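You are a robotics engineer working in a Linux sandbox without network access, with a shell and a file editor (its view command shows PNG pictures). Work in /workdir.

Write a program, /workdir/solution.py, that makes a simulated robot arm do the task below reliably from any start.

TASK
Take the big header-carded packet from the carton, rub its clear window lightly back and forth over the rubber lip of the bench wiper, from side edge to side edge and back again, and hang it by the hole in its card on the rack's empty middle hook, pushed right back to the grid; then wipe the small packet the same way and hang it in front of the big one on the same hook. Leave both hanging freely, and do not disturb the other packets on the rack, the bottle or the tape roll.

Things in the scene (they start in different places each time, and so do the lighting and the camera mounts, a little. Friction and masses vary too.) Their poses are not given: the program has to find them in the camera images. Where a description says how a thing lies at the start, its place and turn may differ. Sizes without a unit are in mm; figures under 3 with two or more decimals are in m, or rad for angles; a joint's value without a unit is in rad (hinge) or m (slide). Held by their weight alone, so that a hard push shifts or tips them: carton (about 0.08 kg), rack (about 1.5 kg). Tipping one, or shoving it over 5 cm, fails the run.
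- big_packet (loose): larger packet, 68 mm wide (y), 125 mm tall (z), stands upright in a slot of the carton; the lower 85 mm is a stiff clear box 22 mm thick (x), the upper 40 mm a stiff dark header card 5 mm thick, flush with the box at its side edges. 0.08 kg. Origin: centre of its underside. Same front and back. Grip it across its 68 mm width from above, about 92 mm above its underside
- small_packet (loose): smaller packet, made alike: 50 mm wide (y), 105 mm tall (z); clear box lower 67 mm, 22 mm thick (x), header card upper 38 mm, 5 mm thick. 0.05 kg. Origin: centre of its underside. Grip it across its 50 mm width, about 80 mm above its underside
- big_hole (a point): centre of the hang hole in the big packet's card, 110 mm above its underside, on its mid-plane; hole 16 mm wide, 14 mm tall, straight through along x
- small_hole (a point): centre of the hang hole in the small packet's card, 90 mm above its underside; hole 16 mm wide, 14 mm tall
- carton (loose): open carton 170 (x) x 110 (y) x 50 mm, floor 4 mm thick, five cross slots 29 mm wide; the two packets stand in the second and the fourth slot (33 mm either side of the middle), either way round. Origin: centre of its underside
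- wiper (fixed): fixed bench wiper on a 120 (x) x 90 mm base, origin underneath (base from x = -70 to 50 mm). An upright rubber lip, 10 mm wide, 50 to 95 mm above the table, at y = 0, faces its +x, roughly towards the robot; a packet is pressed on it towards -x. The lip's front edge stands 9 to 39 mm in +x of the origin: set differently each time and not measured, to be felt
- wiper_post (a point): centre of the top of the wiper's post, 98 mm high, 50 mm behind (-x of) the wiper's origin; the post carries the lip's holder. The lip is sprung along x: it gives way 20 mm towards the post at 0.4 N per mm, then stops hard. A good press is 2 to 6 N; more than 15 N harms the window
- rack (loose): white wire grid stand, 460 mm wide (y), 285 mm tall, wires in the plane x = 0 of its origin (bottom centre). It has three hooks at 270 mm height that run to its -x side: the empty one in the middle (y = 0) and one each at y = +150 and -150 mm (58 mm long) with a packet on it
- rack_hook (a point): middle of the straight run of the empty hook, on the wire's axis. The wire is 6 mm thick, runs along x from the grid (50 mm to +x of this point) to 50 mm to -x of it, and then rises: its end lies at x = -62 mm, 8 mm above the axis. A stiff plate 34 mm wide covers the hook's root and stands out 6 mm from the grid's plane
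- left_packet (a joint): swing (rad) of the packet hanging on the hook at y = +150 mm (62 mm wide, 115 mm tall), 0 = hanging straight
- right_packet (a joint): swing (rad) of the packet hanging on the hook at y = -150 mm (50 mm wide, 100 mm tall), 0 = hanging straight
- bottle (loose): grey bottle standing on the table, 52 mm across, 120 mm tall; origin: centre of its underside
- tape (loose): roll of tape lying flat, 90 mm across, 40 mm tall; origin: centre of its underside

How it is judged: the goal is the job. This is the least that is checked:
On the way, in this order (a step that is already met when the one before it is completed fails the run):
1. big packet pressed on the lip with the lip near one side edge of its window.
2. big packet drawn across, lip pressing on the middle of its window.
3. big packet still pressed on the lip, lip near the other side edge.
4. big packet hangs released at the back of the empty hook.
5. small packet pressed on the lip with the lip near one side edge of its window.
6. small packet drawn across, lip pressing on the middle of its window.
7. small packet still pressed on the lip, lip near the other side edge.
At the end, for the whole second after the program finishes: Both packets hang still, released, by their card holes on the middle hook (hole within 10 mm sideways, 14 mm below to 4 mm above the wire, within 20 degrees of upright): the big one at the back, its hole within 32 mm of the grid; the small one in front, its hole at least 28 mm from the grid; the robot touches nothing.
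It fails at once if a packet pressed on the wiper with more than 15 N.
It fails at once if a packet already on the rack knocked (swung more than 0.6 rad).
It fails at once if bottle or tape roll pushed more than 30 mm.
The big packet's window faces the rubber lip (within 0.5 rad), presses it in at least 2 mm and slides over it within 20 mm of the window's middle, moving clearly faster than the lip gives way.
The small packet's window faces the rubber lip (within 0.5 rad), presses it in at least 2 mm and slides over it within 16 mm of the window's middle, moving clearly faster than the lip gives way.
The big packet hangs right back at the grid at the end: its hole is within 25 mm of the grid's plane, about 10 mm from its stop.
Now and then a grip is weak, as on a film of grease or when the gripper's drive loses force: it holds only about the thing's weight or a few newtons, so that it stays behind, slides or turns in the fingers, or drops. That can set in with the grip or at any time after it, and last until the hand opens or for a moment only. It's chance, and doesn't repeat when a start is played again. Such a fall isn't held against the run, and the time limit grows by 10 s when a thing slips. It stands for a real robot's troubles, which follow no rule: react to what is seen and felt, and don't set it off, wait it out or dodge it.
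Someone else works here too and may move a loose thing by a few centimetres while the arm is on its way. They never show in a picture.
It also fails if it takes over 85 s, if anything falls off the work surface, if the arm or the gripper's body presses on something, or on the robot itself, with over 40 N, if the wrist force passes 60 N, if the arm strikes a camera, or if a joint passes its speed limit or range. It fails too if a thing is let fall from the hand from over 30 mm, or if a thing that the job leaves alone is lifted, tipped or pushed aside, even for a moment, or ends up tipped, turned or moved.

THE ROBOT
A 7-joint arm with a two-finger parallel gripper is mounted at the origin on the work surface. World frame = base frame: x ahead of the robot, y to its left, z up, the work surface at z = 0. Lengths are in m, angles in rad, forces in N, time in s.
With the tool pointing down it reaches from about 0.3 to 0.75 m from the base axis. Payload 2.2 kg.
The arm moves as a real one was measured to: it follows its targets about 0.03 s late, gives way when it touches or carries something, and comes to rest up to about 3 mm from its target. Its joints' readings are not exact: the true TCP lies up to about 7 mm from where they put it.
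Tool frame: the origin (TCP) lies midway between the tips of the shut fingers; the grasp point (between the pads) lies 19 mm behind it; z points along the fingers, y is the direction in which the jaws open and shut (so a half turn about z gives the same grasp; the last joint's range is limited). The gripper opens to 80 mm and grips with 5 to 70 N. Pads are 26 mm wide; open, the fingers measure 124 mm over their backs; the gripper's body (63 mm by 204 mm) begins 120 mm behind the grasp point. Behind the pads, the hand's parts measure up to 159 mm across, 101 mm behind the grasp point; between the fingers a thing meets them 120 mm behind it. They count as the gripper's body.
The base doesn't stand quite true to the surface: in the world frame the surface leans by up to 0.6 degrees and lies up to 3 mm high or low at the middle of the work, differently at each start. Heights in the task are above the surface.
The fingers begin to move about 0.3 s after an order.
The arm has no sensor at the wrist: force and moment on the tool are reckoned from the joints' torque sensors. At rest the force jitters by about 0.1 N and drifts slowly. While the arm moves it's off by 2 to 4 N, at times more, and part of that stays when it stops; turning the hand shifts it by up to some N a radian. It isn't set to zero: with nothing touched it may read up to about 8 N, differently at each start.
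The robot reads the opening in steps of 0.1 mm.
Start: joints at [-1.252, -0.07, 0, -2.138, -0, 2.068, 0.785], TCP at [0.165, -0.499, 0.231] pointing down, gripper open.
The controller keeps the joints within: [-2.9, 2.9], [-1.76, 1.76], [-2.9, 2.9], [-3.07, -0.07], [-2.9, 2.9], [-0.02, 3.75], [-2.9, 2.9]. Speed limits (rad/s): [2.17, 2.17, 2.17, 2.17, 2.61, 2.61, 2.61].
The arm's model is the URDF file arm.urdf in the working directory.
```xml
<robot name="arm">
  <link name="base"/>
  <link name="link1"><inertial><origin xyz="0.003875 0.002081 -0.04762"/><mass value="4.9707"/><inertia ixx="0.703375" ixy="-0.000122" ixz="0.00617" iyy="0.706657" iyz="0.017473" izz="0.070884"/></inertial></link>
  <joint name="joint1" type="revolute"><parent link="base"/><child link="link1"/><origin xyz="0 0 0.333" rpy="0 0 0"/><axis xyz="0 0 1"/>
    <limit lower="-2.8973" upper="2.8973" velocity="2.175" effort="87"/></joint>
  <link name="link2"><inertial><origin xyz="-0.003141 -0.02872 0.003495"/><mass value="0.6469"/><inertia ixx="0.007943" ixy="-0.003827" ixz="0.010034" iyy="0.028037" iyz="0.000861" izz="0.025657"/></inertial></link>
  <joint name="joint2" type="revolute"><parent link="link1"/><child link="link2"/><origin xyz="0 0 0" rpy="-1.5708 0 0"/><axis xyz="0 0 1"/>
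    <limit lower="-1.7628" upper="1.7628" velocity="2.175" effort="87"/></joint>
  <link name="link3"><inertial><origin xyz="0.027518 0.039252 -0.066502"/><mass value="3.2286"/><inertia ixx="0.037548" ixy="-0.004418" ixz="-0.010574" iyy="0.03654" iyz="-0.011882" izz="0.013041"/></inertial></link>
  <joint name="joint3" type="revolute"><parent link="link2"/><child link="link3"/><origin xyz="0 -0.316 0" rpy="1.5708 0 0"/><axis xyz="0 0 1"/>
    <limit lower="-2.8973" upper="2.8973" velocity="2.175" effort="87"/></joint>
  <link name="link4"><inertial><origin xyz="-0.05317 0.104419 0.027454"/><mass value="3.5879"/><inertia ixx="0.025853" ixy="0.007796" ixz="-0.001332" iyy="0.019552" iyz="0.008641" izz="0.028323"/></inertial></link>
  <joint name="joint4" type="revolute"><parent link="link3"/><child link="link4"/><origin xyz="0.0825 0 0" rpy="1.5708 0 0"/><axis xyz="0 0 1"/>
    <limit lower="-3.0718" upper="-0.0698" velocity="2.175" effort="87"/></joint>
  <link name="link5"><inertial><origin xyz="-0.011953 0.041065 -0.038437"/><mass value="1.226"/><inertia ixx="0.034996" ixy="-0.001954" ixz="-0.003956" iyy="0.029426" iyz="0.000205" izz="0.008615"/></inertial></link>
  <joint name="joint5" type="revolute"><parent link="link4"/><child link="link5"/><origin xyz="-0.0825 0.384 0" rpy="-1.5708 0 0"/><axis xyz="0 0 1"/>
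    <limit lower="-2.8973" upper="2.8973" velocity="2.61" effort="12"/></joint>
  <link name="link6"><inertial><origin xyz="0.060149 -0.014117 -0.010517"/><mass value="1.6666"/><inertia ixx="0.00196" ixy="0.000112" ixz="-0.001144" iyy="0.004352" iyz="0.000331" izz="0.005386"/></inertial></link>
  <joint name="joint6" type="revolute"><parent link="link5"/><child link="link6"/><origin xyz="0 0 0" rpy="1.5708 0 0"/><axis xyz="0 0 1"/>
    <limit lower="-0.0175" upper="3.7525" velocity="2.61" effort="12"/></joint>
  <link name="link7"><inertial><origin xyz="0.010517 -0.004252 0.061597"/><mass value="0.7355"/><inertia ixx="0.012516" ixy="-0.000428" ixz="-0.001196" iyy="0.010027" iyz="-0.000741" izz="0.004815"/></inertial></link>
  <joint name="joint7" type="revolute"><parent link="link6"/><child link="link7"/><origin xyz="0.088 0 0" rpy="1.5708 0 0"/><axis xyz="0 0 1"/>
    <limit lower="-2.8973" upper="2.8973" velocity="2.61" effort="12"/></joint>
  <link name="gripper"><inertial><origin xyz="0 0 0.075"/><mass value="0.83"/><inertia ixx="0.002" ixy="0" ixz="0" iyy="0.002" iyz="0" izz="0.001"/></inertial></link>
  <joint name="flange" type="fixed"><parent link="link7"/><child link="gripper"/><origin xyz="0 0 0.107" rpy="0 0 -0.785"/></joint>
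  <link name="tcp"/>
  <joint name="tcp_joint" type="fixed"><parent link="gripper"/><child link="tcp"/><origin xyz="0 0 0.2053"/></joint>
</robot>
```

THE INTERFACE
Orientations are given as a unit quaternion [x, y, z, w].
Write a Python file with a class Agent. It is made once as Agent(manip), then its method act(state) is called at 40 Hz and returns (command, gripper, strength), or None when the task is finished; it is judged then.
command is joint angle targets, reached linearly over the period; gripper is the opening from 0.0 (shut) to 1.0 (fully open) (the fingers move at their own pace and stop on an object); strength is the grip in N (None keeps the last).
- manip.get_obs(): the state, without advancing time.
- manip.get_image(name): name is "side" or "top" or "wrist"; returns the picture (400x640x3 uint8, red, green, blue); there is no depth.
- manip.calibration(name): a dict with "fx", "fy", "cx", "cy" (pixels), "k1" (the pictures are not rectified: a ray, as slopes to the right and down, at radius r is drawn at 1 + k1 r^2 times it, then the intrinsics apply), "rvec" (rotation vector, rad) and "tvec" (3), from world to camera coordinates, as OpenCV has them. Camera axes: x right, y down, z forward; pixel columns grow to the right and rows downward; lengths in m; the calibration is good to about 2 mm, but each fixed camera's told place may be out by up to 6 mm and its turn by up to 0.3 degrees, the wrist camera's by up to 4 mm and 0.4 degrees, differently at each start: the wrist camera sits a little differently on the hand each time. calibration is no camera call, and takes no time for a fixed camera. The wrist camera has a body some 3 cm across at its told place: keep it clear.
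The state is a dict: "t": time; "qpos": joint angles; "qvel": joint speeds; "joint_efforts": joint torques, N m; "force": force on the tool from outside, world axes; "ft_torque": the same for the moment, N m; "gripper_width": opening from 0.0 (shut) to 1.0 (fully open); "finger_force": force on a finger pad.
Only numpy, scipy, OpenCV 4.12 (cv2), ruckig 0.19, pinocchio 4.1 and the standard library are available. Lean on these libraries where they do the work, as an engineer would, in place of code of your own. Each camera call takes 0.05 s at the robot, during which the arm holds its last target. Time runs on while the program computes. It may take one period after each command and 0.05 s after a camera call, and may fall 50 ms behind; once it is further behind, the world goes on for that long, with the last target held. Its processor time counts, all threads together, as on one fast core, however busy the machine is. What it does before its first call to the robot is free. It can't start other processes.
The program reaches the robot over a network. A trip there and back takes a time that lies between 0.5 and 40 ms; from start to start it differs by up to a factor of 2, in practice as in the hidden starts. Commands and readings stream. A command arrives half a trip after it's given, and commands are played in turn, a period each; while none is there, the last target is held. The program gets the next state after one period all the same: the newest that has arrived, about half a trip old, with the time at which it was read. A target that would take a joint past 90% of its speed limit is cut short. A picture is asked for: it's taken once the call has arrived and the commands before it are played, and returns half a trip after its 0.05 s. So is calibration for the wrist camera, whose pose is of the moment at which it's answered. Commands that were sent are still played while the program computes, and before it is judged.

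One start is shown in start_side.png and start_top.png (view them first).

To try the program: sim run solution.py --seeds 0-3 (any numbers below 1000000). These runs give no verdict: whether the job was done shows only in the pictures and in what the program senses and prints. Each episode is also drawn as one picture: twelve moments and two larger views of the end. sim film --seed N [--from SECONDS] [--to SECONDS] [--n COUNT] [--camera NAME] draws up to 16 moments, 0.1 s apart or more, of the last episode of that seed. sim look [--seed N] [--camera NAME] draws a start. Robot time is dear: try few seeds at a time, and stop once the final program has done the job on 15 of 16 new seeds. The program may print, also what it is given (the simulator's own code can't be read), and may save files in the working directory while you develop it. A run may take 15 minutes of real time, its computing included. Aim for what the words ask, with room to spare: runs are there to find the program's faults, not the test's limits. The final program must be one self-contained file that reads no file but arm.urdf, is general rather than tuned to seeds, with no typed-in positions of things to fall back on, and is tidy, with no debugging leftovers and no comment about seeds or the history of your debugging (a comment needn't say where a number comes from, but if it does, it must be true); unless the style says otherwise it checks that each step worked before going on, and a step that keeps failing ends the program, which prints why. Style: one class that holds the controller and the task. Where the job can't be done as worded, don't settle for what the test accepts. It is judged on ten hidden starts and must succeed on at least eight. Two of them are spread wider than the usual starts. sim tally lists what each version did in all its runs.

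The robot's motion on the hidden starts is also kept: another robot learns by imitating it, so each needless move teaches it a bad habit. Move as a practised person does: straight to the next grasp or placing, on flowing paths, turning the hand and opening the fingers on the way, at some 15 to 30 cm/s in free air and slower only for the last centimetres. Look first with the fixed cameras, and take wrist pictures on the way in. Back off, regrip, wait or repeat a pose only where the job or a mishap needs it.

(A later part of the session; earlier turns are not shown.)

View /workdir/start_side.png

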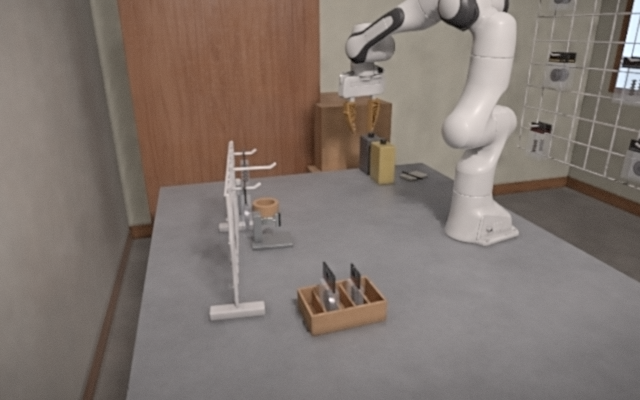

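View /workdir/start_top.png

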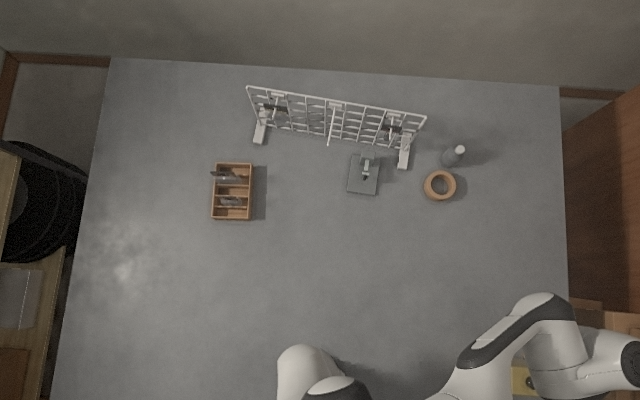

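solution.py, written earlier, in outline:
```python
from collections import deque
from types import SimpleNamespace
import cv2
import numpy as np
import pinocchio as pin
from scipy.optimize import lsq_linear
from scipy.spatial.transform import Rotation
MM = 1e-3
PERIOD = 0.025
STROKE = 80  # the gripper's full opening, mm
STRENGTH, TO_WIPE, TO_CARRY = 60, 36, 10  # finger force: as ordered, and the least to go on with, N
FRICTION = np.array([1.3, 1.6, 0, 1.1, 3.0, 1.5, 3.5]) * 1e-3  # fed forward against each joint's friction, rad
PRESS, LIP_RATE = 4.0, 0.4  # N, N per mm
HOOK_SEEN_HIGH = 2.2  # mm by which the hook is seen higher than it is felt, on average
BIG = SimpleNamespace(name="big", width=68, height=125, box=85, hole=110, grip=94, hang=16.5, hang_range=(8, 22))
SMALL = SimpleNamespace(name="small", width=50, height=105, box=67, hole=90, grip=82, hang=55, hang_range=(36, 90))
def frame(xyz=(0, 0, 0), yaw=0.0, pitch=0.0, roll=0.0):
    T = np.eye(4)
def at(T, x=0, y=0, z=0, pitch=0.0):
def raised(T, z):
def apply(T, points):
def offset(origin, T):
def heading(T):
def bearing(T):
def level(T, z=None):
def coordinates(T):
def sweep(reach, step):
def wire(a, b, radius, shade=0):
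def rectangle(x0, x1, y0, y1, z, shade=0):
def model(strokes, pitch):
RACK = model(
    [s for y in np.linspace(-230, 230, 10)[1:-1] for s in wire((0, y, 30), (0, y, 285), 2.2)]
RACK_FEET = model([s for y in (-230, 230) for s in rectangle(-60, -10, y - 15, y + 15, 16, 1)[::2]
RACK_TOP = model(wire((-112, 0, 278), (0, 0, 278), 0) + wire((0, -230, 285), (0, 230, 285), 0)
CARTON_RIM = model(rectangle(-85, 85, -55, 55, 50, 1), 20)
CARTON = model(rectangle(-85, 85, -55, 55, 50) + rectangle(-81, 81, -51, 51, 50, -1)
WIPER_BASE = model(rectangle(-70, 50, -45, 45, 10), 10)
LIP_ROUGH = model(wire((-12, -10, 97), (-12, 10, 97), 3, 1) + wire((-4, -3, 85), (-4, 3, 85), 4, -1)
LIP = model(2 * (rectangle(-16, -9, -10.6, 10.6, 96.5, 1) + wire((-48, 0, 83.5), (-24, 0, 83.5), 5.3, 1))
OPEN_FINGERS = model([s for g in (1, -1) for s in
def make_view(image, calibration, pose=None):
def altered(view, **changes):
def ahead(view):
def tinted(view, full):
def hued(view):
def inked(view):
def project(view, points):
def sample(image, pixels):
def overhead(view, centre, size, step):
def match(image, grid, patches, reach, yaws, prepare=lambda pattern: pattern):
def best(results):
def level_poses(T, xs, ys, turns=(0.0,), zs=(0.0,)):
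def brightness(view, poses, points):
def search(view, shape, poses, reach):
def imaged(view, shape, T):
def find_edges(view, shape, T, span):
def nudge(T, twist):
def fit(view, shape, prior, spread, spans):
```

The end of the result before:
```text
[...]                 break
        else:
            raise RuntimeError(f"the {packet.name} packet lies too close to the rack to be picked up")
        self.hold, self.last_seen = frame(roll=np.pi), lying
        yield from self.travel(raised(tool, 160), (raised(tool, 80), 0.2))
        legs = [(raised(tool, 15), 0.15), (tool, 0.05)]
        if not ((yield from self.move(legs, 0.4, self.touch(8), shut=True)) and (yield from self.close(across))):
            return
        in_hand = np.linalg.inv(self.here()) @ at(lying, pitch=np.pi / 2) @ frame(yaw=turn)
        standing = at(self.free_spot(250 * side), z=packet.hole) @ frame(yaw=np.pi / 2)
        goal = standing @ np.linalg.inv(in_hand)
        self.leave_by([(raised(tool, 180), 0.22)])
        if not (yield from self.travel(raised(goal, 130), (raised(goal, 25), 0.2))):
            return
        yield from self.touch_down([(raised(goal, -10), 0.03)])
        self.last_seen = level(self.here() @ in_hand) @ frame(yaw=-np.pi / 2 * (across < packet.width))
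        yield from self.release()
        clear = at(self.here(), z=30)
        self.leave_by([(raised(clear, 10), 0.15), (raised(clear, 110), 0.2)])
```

```bash
cd /workdir && cat dev/go.py dev/ed.py; ls dev; sim run --help | head -30
```

```text
import subprocess,sys,re,os
os.chdir('/workdir');open('dev/run.py','w').write(open('solution.py').read()+open('dev/logw.py').read()+(open(sys.argv[2]).read() if len(sys.argv)>2 else ''))
o=subprocess.run(['sim','run','dev/run.py','--seeds',sys.argv[1]],capture_output=True,text=True);o=o.stdout+o.stderr
seed=None
for l in o.splitlines():
    m=re.match(r'seed (\d+):',l)
    if m: seed=m[1]
    m=re.search(r'TAG (\w+)',l)
    if m: os.rename('data/r_%s.pkl'%m[1],'data/run%s.pkl'%seed)
    else: print(l)
def ed(*pairs):
    s=open('/workdir/solution.py').read()
    for a,b in pairs:
        assert s.count(a)==1,(s.count(a),a);s=s.replace(a,b)
    open('/workdir/solution.py','w').write(s)
aim.tpl
ba.py
ba2.py
ba3.py
ba4.py
build.sh
co.py
e1.py
e10.py
e11.py
e12.py
e13.py
e14.py
e15.py
e16.py
e17.py
e18.py
e19.py
e2.py
e20.py
e21.py
e3.py
e4.py
e5.py
e6.py
e7.py
e8.py
e9.py
ed.py
go.py
grab.py
idn.py
inj.sh
inj.tpl
inject.py
ld.py
logw.py
off.py
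old.py
pl.py
probe.py
run.py
survey.py
t1.py
t10.py
t11.py
t12.py
t13.py
t14.py
t15.py
t16.py
t17.py
t18.py
t19.py
t2.py
t20.py
t21.py
t22.py
t23.py
t3.py
t4.py
t5.py
t6.py
t7.py
t8.py
t9.py
task.py
things.py
v2.py
v3.py
vis.py
usage: sim run [-h] [--seeds SEEDS] [--film] program

positional arguments:
  program

options:
  -h, --help     show this help message and exit
  --seeds SEEDS
  --film
```

```bash
cd /workdir && cat dev/logw.py; cat > dev/watch.py <<'E'

_job = Agent.job
def _job2(self):
    yield from _job(self)
    import pickle
    rec=[]; t0=self.state['t']
    for burst in range(7):
        for i in range(8):
            v = yield from self.look()
            rec.append((self.state['t']-t0, v.rgb.astype(np.float16), v.pose, v.focal, v.centre, v.k1))
        yield from self.wait(1.5)
    pickle.dump((rec,self.last_seen,self.rack),open('data/watch_%d.pkl'%(self.rack[0,3]*1e4),'wb'))
    print('watch',int(self.rack[0,3]*1e4))
Agent.job=_job2
E
(cat solution.py dev/watch.py) > dev/runw.py; sim run dev/runw.py --seeds 208; sim run dev/runw.py --seeds 200; sim run dev/runw.py --seeds 203
```

```text


import pickle, time as _t, zlib
_Agent = Agent
_A = []
def _wrap(name):
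    f = globals()[name]
    def g(*a, **k):
        r = f(*a, **k); s = _A[0]
        if name == 'spot_held': d = r[0].round(1)
        elif name in ('spot_carton', 'spot_lip', 'spot_rack'): d = offset(a[1], r[0]).round(1)
        elif name == 'spot_on_hook': d = offset(a[2], r[0]).round(1)
        else: d = (r[0][:3, 3] * 1e3).round()
        (name == 'spot_upright' and len(a) + len(k) < 4 or name == 'spot_in_slot' and r[1] < .08) or s.notes.append('%.1f %s %s %.2f' % (s.state['t'], name[5:], d, r[1])); s.res.append((name, len(s.pics) - 1, r))
        return r
    globals()[name] = g
for _n in ('spot_held', 'spot_carton', 'spot_lip', 'spot_rack', 'spot_on_hook', 'spot_in_slot', 'spot_fallen', 'spot_upright'): _wrap(_n)
class _M:
    def __init__(s, m, a): s.m, s.a = m, a
    def get_obs(s): return s.m.get_obs()
    def calibration(s, n):
        c = s.m.calibration(n); s.a.cals[n] = c; return c
    def get_image(s, n):
        im = s.m.get_image(n); a = s.a
        a.pics.append(dict(cam=n, im=im, st=s.m.get_obs(), **{k: np.copy(getattr(a, k)) for k in ('mount', 'hold', 'first_hold', 'rack', 'carton', 'lip', 'last_seen') if hasattr(a, k)}))
        return im
class Agent(_Agent):
    def __init__(s, m):
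        s.pics, s.log, s.cals, s.notes, s.res = [], [], {}, [], []; _A[:] = [s]
        super().__init__(_M(m, s))
    def choose_lean(s):
        r = super().choose_lean(); s.notes.append('\n%s lean %.2f' % (s.packet.name, r)); return r
    def wipe(s):
        n = len(s.log); r = yield from super().wipe()
        F = np.array([l[0]['force'] for l in s.log[n:]]) @ s.lip[:3, 0]
        s.notes.append('wipe %s %.1f N depth %.1f' % (r, F[-80:].mean() - F[:60].mean(), 11 - offset(s.lip, s.here())[0])); return r
    def thread(s):
        n = len(s.log); f = s.force(30); r = yield from super().thread()
        F = np.array([l[0]['force'] for l in s.log[n:]]) - f; F = np.array([np.convolve(c, np.ones(5) / 5, 'valid') for c in F.T]).T[15:]
        s.notes.append('thread %s %s' % (r, F[np.argmax(np.linalg.norm(F, axis=1))].round(1) if len(F) else '')); return r
    def act(s, st):
        try: r = super().act(st)
        except Exception:
            import traceback; print(traceback.format_exc()); r = None
        if r is None or st['t'] > 83:
            tag = '%08x' % zlib.crc32(s.cals['top']['rvec'].tobytes() + str(_t.time_ns()).encode()); print('TAG', tag); print(' | '.join(s.notes).replace('  ', ' '))
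            print('weak', [round(l[0]['t'], 1) for l, k in zip(s.log[1:], s.log) if l[3] == 0 and l[0]['finger_force'] < 45 <= k[0]['finger_force']])
            pickle.dump(dict(pics=s.pics, log=s.log, cals=s.cals, res=s.res), open('data/r_%s.pkl' % tag, 'wb')); return None
        s.log.append((st, np.copy(r[0]), s.q.copy(), r[1], s.hold.copy(), s.lip.copy(), s.rack.copy()))
        return r
seed 208: stopped at 47.80 s: the program stopped with an error, or used up its computing time (47.8 s, 0.24 s of it while the program computed)
  peaks (forces smoothed over 0.04 s; joint_speed as a share of its limit): {'wrist_N': 5.09, 'joint_speed': 0.55}
  printed:
    Traceback (most recent call last):
      File "/workdir/dev/runw.py", line 527, in act
        return next(self.script), self.opening, STRENGTH
               ~~~~^^^^^^^^^^^^^
      File "/workdir/dev/runw.py", line 1035, in _job2
        pickle.dump((rec,self.last_seen,self.rack),open('data/watch_%d.pkl'%(self.rack[0,3]*1e4),'wb'))
        ~~~~~~~~~~~^^^^^^^^^^^^^^^^^^^^^^^^^^^^^^^^^^^^^^^^^^^^^^^^^^^^^^^^^^^^^^^^^^^^^^^^^^^^^^^^^^^^
    OSError: [Errno 27] File too large
    Both packets are wiped and hung.
seed 208 drawn, picture: /workdir/pics/film_131_208.png
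1 run
seed 200: stopped at 62.63 s: the program stopped with an error, or used up its computing time (62.63 s, 0.72 s of it while the program computed)
  peaks (forces smoothed over 0.04 s; joint_speed as a share of its limit): {'wrist_N': 7.15, 'joint_speed': 0.75}
  printed:
    Traceback (most recent call last):
      File "/workdir/dev/runw.py", line 527, in act
        return next(self.script), self.opening, STRENGTH
               ~~~~^^^^^^^^^^^^^
      File "/workdir/dev/runw.py", line 1035, in _job2
        pickle.dump((rec,self.last_seen,self.rack),open('data/watch_%d.pkl'%(self.rack[0,3]*1e4),'wb'))
        ~~~~~~~~~~~^^^^^^^^^^^^^^^^^^^^^^^^^^^^^^^^^^^^^^^^^^^^^^^^^^^^^^^^^^^^^^^^^^^^^^^^^^^^^^^^^^^^
    OSError: [Errno 27] File too large
    20.2 s: setting the small packet down to grip it afresh.
    25.9 s: setting the small packet down to grip it afresh.
    Both packets are wiped and hung.
seed 200 drawn, picture: /workdir/pics/film_132_200.png
1 run
seed 203: stopped at 48.83 s: the program stopped with an error, or used up its computing time (48.83 s, 0.07 s of it while the program computed)
  peaks (forces smoothed over 0.04 s; joint_speed as a share of its limit): {'wrist_N': 6.01, 'joint_speed': 0.48}
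  printed:
    Traceback (most recent call last):
      File "/workdir/dev/runw.py", line 527, in act
        return next(self.script), self.opening, STRENGTH
               ~~~~^^^^^^^^^^^^^
      File "/workdir/dev/runw.py", line 1035, in _job2
        pickle.dump((rec,self.last_seen,self.rack),open('data/watch_%d.pkl'%(self.rack[0,3]*1e4),'wb'))
        ~~~~~~~~~~~^^^^^^^^^^^^^^^^^^^^^^^^^^^^^^^^^^^^^^^^^^^^^^^^^^^^^^^^^^^^^^^^^^^^^^^^^^^^^^^^^^^^
    OSError: [Errno 27] File too large
    Both packets are wiped and hung.
seed 203 drawn, picture: /workdir/pics/film_133_203.png
1 run
```

```bash
cd /workdir && rm -f data/watch_*.pkl; sim film --seed 200 --from 16 --to 31 --n 16; sed -i 's/v.rgb.astype(np.float16)/v.grey.round().astype(np.uint8)/' dev/watch.py; (cat solution.py dev/watch.py) > dev/runw.py; sim run dev/runw.py --seeds 208; sim run dev/runw.py --seeds 206;  sim run dev/runw.py --seeds 203; ls -la data/watch*
```

```text
picture: /workdir/pics/part_20_200.png
seed 208: ran (49.12 s, 0.25 s of it while the program computed)
  peaks (forces smoothed over 0.04 s; joint_speed as a share of its limit): {'wrist_N': 5.09, 'joint_speed': 0.55}
  printed:
    Both packets are wiped and hung.
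    watch 6802
seed 208 drawn, picture: /workdir/pics/film_134_208.png
1 run
seed 206: ran (49.73 s, 0.25 s of it while the program computed)
  peaks (forces smoothed over 0.04 s; joint_speed as a share of its limit): {'wrist_N': 6.18, 'joint_speed': 0.57}; upsets: ['rack was moved 22 mm at 10.0 s']
  printed:
    Both packets are wiped and hung.
    watch 6546
seed 206 drawn, picture: /workdir/pics/film_135_206.png
1 run
seed 203: ran (50.23 s, 0.17 s of it while the program computed)
  peaks (forces smoothed over 0.04 s; joint_speed as a share of its limit): {'wrist_N': 5.97, 'joint_speed': 0.48}
  printed:
    Both packets are wiped and hung.
    watch 6757
seed 203 drawn, picture: /workdir/pics/film_136_203.png
1 run
-rw-r--r-- 1 agent agent 14354344 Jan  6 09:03 data/watch_6546.pkl
-rw-r--r-- 1 agent agent 14354344 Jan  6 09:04 data/watch_6757.pkl
-rw-r--r-- 1 agent agent 14354344 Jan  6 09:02 data/watch_6802.pkl
```

View /workdir/pics/part_20_200.png

```bash
cd /workdir && cat > dev/w1.py <<'E'
import pickle,sys,numpy as np,cv2
sys.path.insert(0,'.')
from solution import *
rows=[]
for n in (6802,6546,6757):
    rec,last,rack=pickle.load(open(f'data/watch_{n}.pkl','rb'))
    print(n,[round(r[0],2) for r in rec[:10]],round(rec[-1][0],1))
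    g=np.array([r[1] for r in rec],np.float32)
    v=SimpleNamespace(pose=rec[0][2],focal=rec[0][3],centre=rec[0][4],k1=rec[0][5])
    im=cv2.cvtColor(rec[0][1],cv2.COLOR_GRAY2BGR)
    for y in(-25,25):
        for z in (15,-23,-90):
            p=project(v,at(last,-11*(z<0),y,z)[:3,3]); cv2.circle(im,tuple(int(a) for a in p),3,(0,0,255),-1)
    d=[cv2.cvtColor(np.clip(g[a:a+8].std(0)*12,0,255).astype(np.uint8),cv2.COLOR_GRAY2BGR) for a in (0,48)]
    rows.append(np.hstack([im]+d))
cv2.imwrite('pics/w1.png',np.vstack(rows))
E
python3 dev/w1.py
```

View /workdir/pics/w1.png

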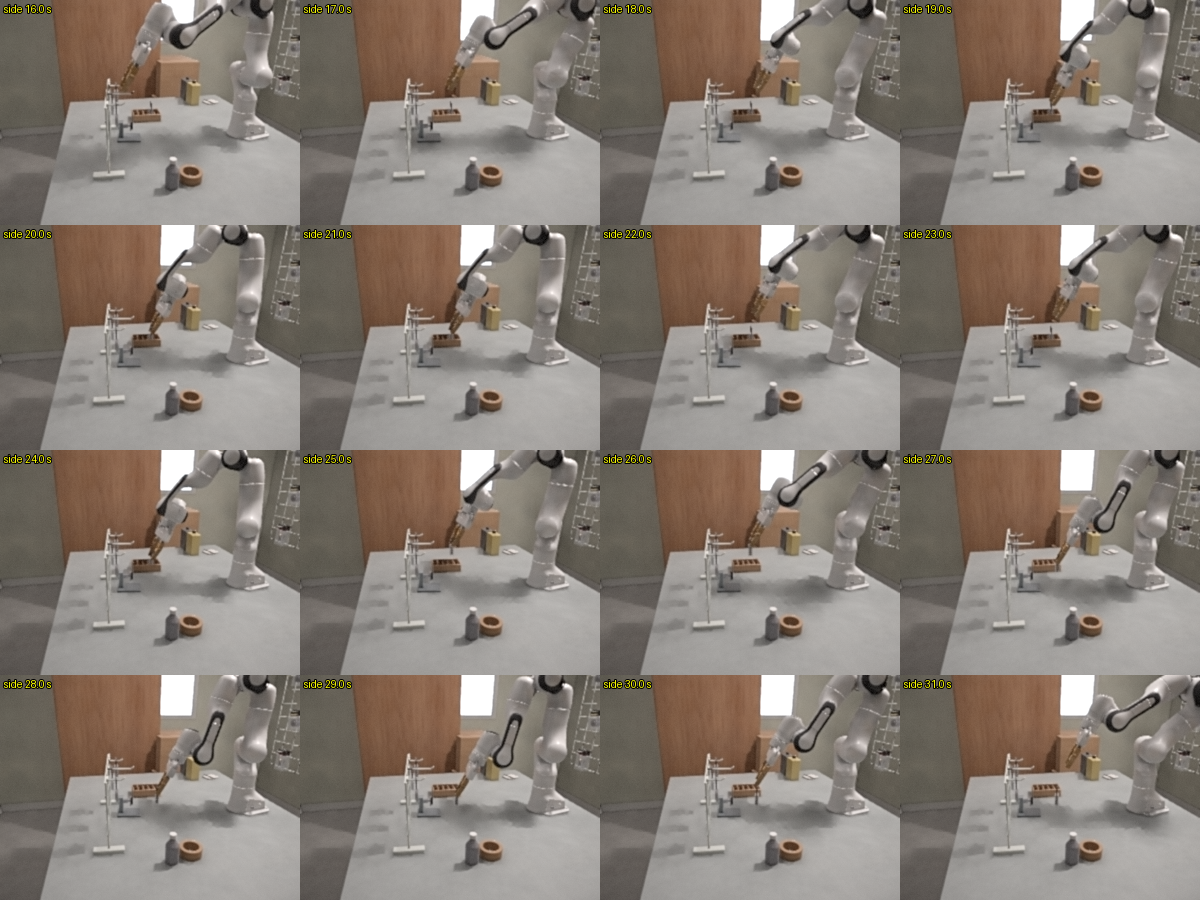

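```text
6802 [0.11, 0.22, 0.33, 0.44, 0.55, 0.67, 0.78, 0.89, 2.5, 2.61] 15.2
6546 [0.11, 0.22, 0.32, 0.43, 0.54, 0.65, 0.76, 0.88, 2.49, 2.61] 15.3
6757 [0.11, 0.22, 0.33, 0.44, 0.55, 0.67, 0.77, 0.88, 2.5, 2.61] 15.2
```

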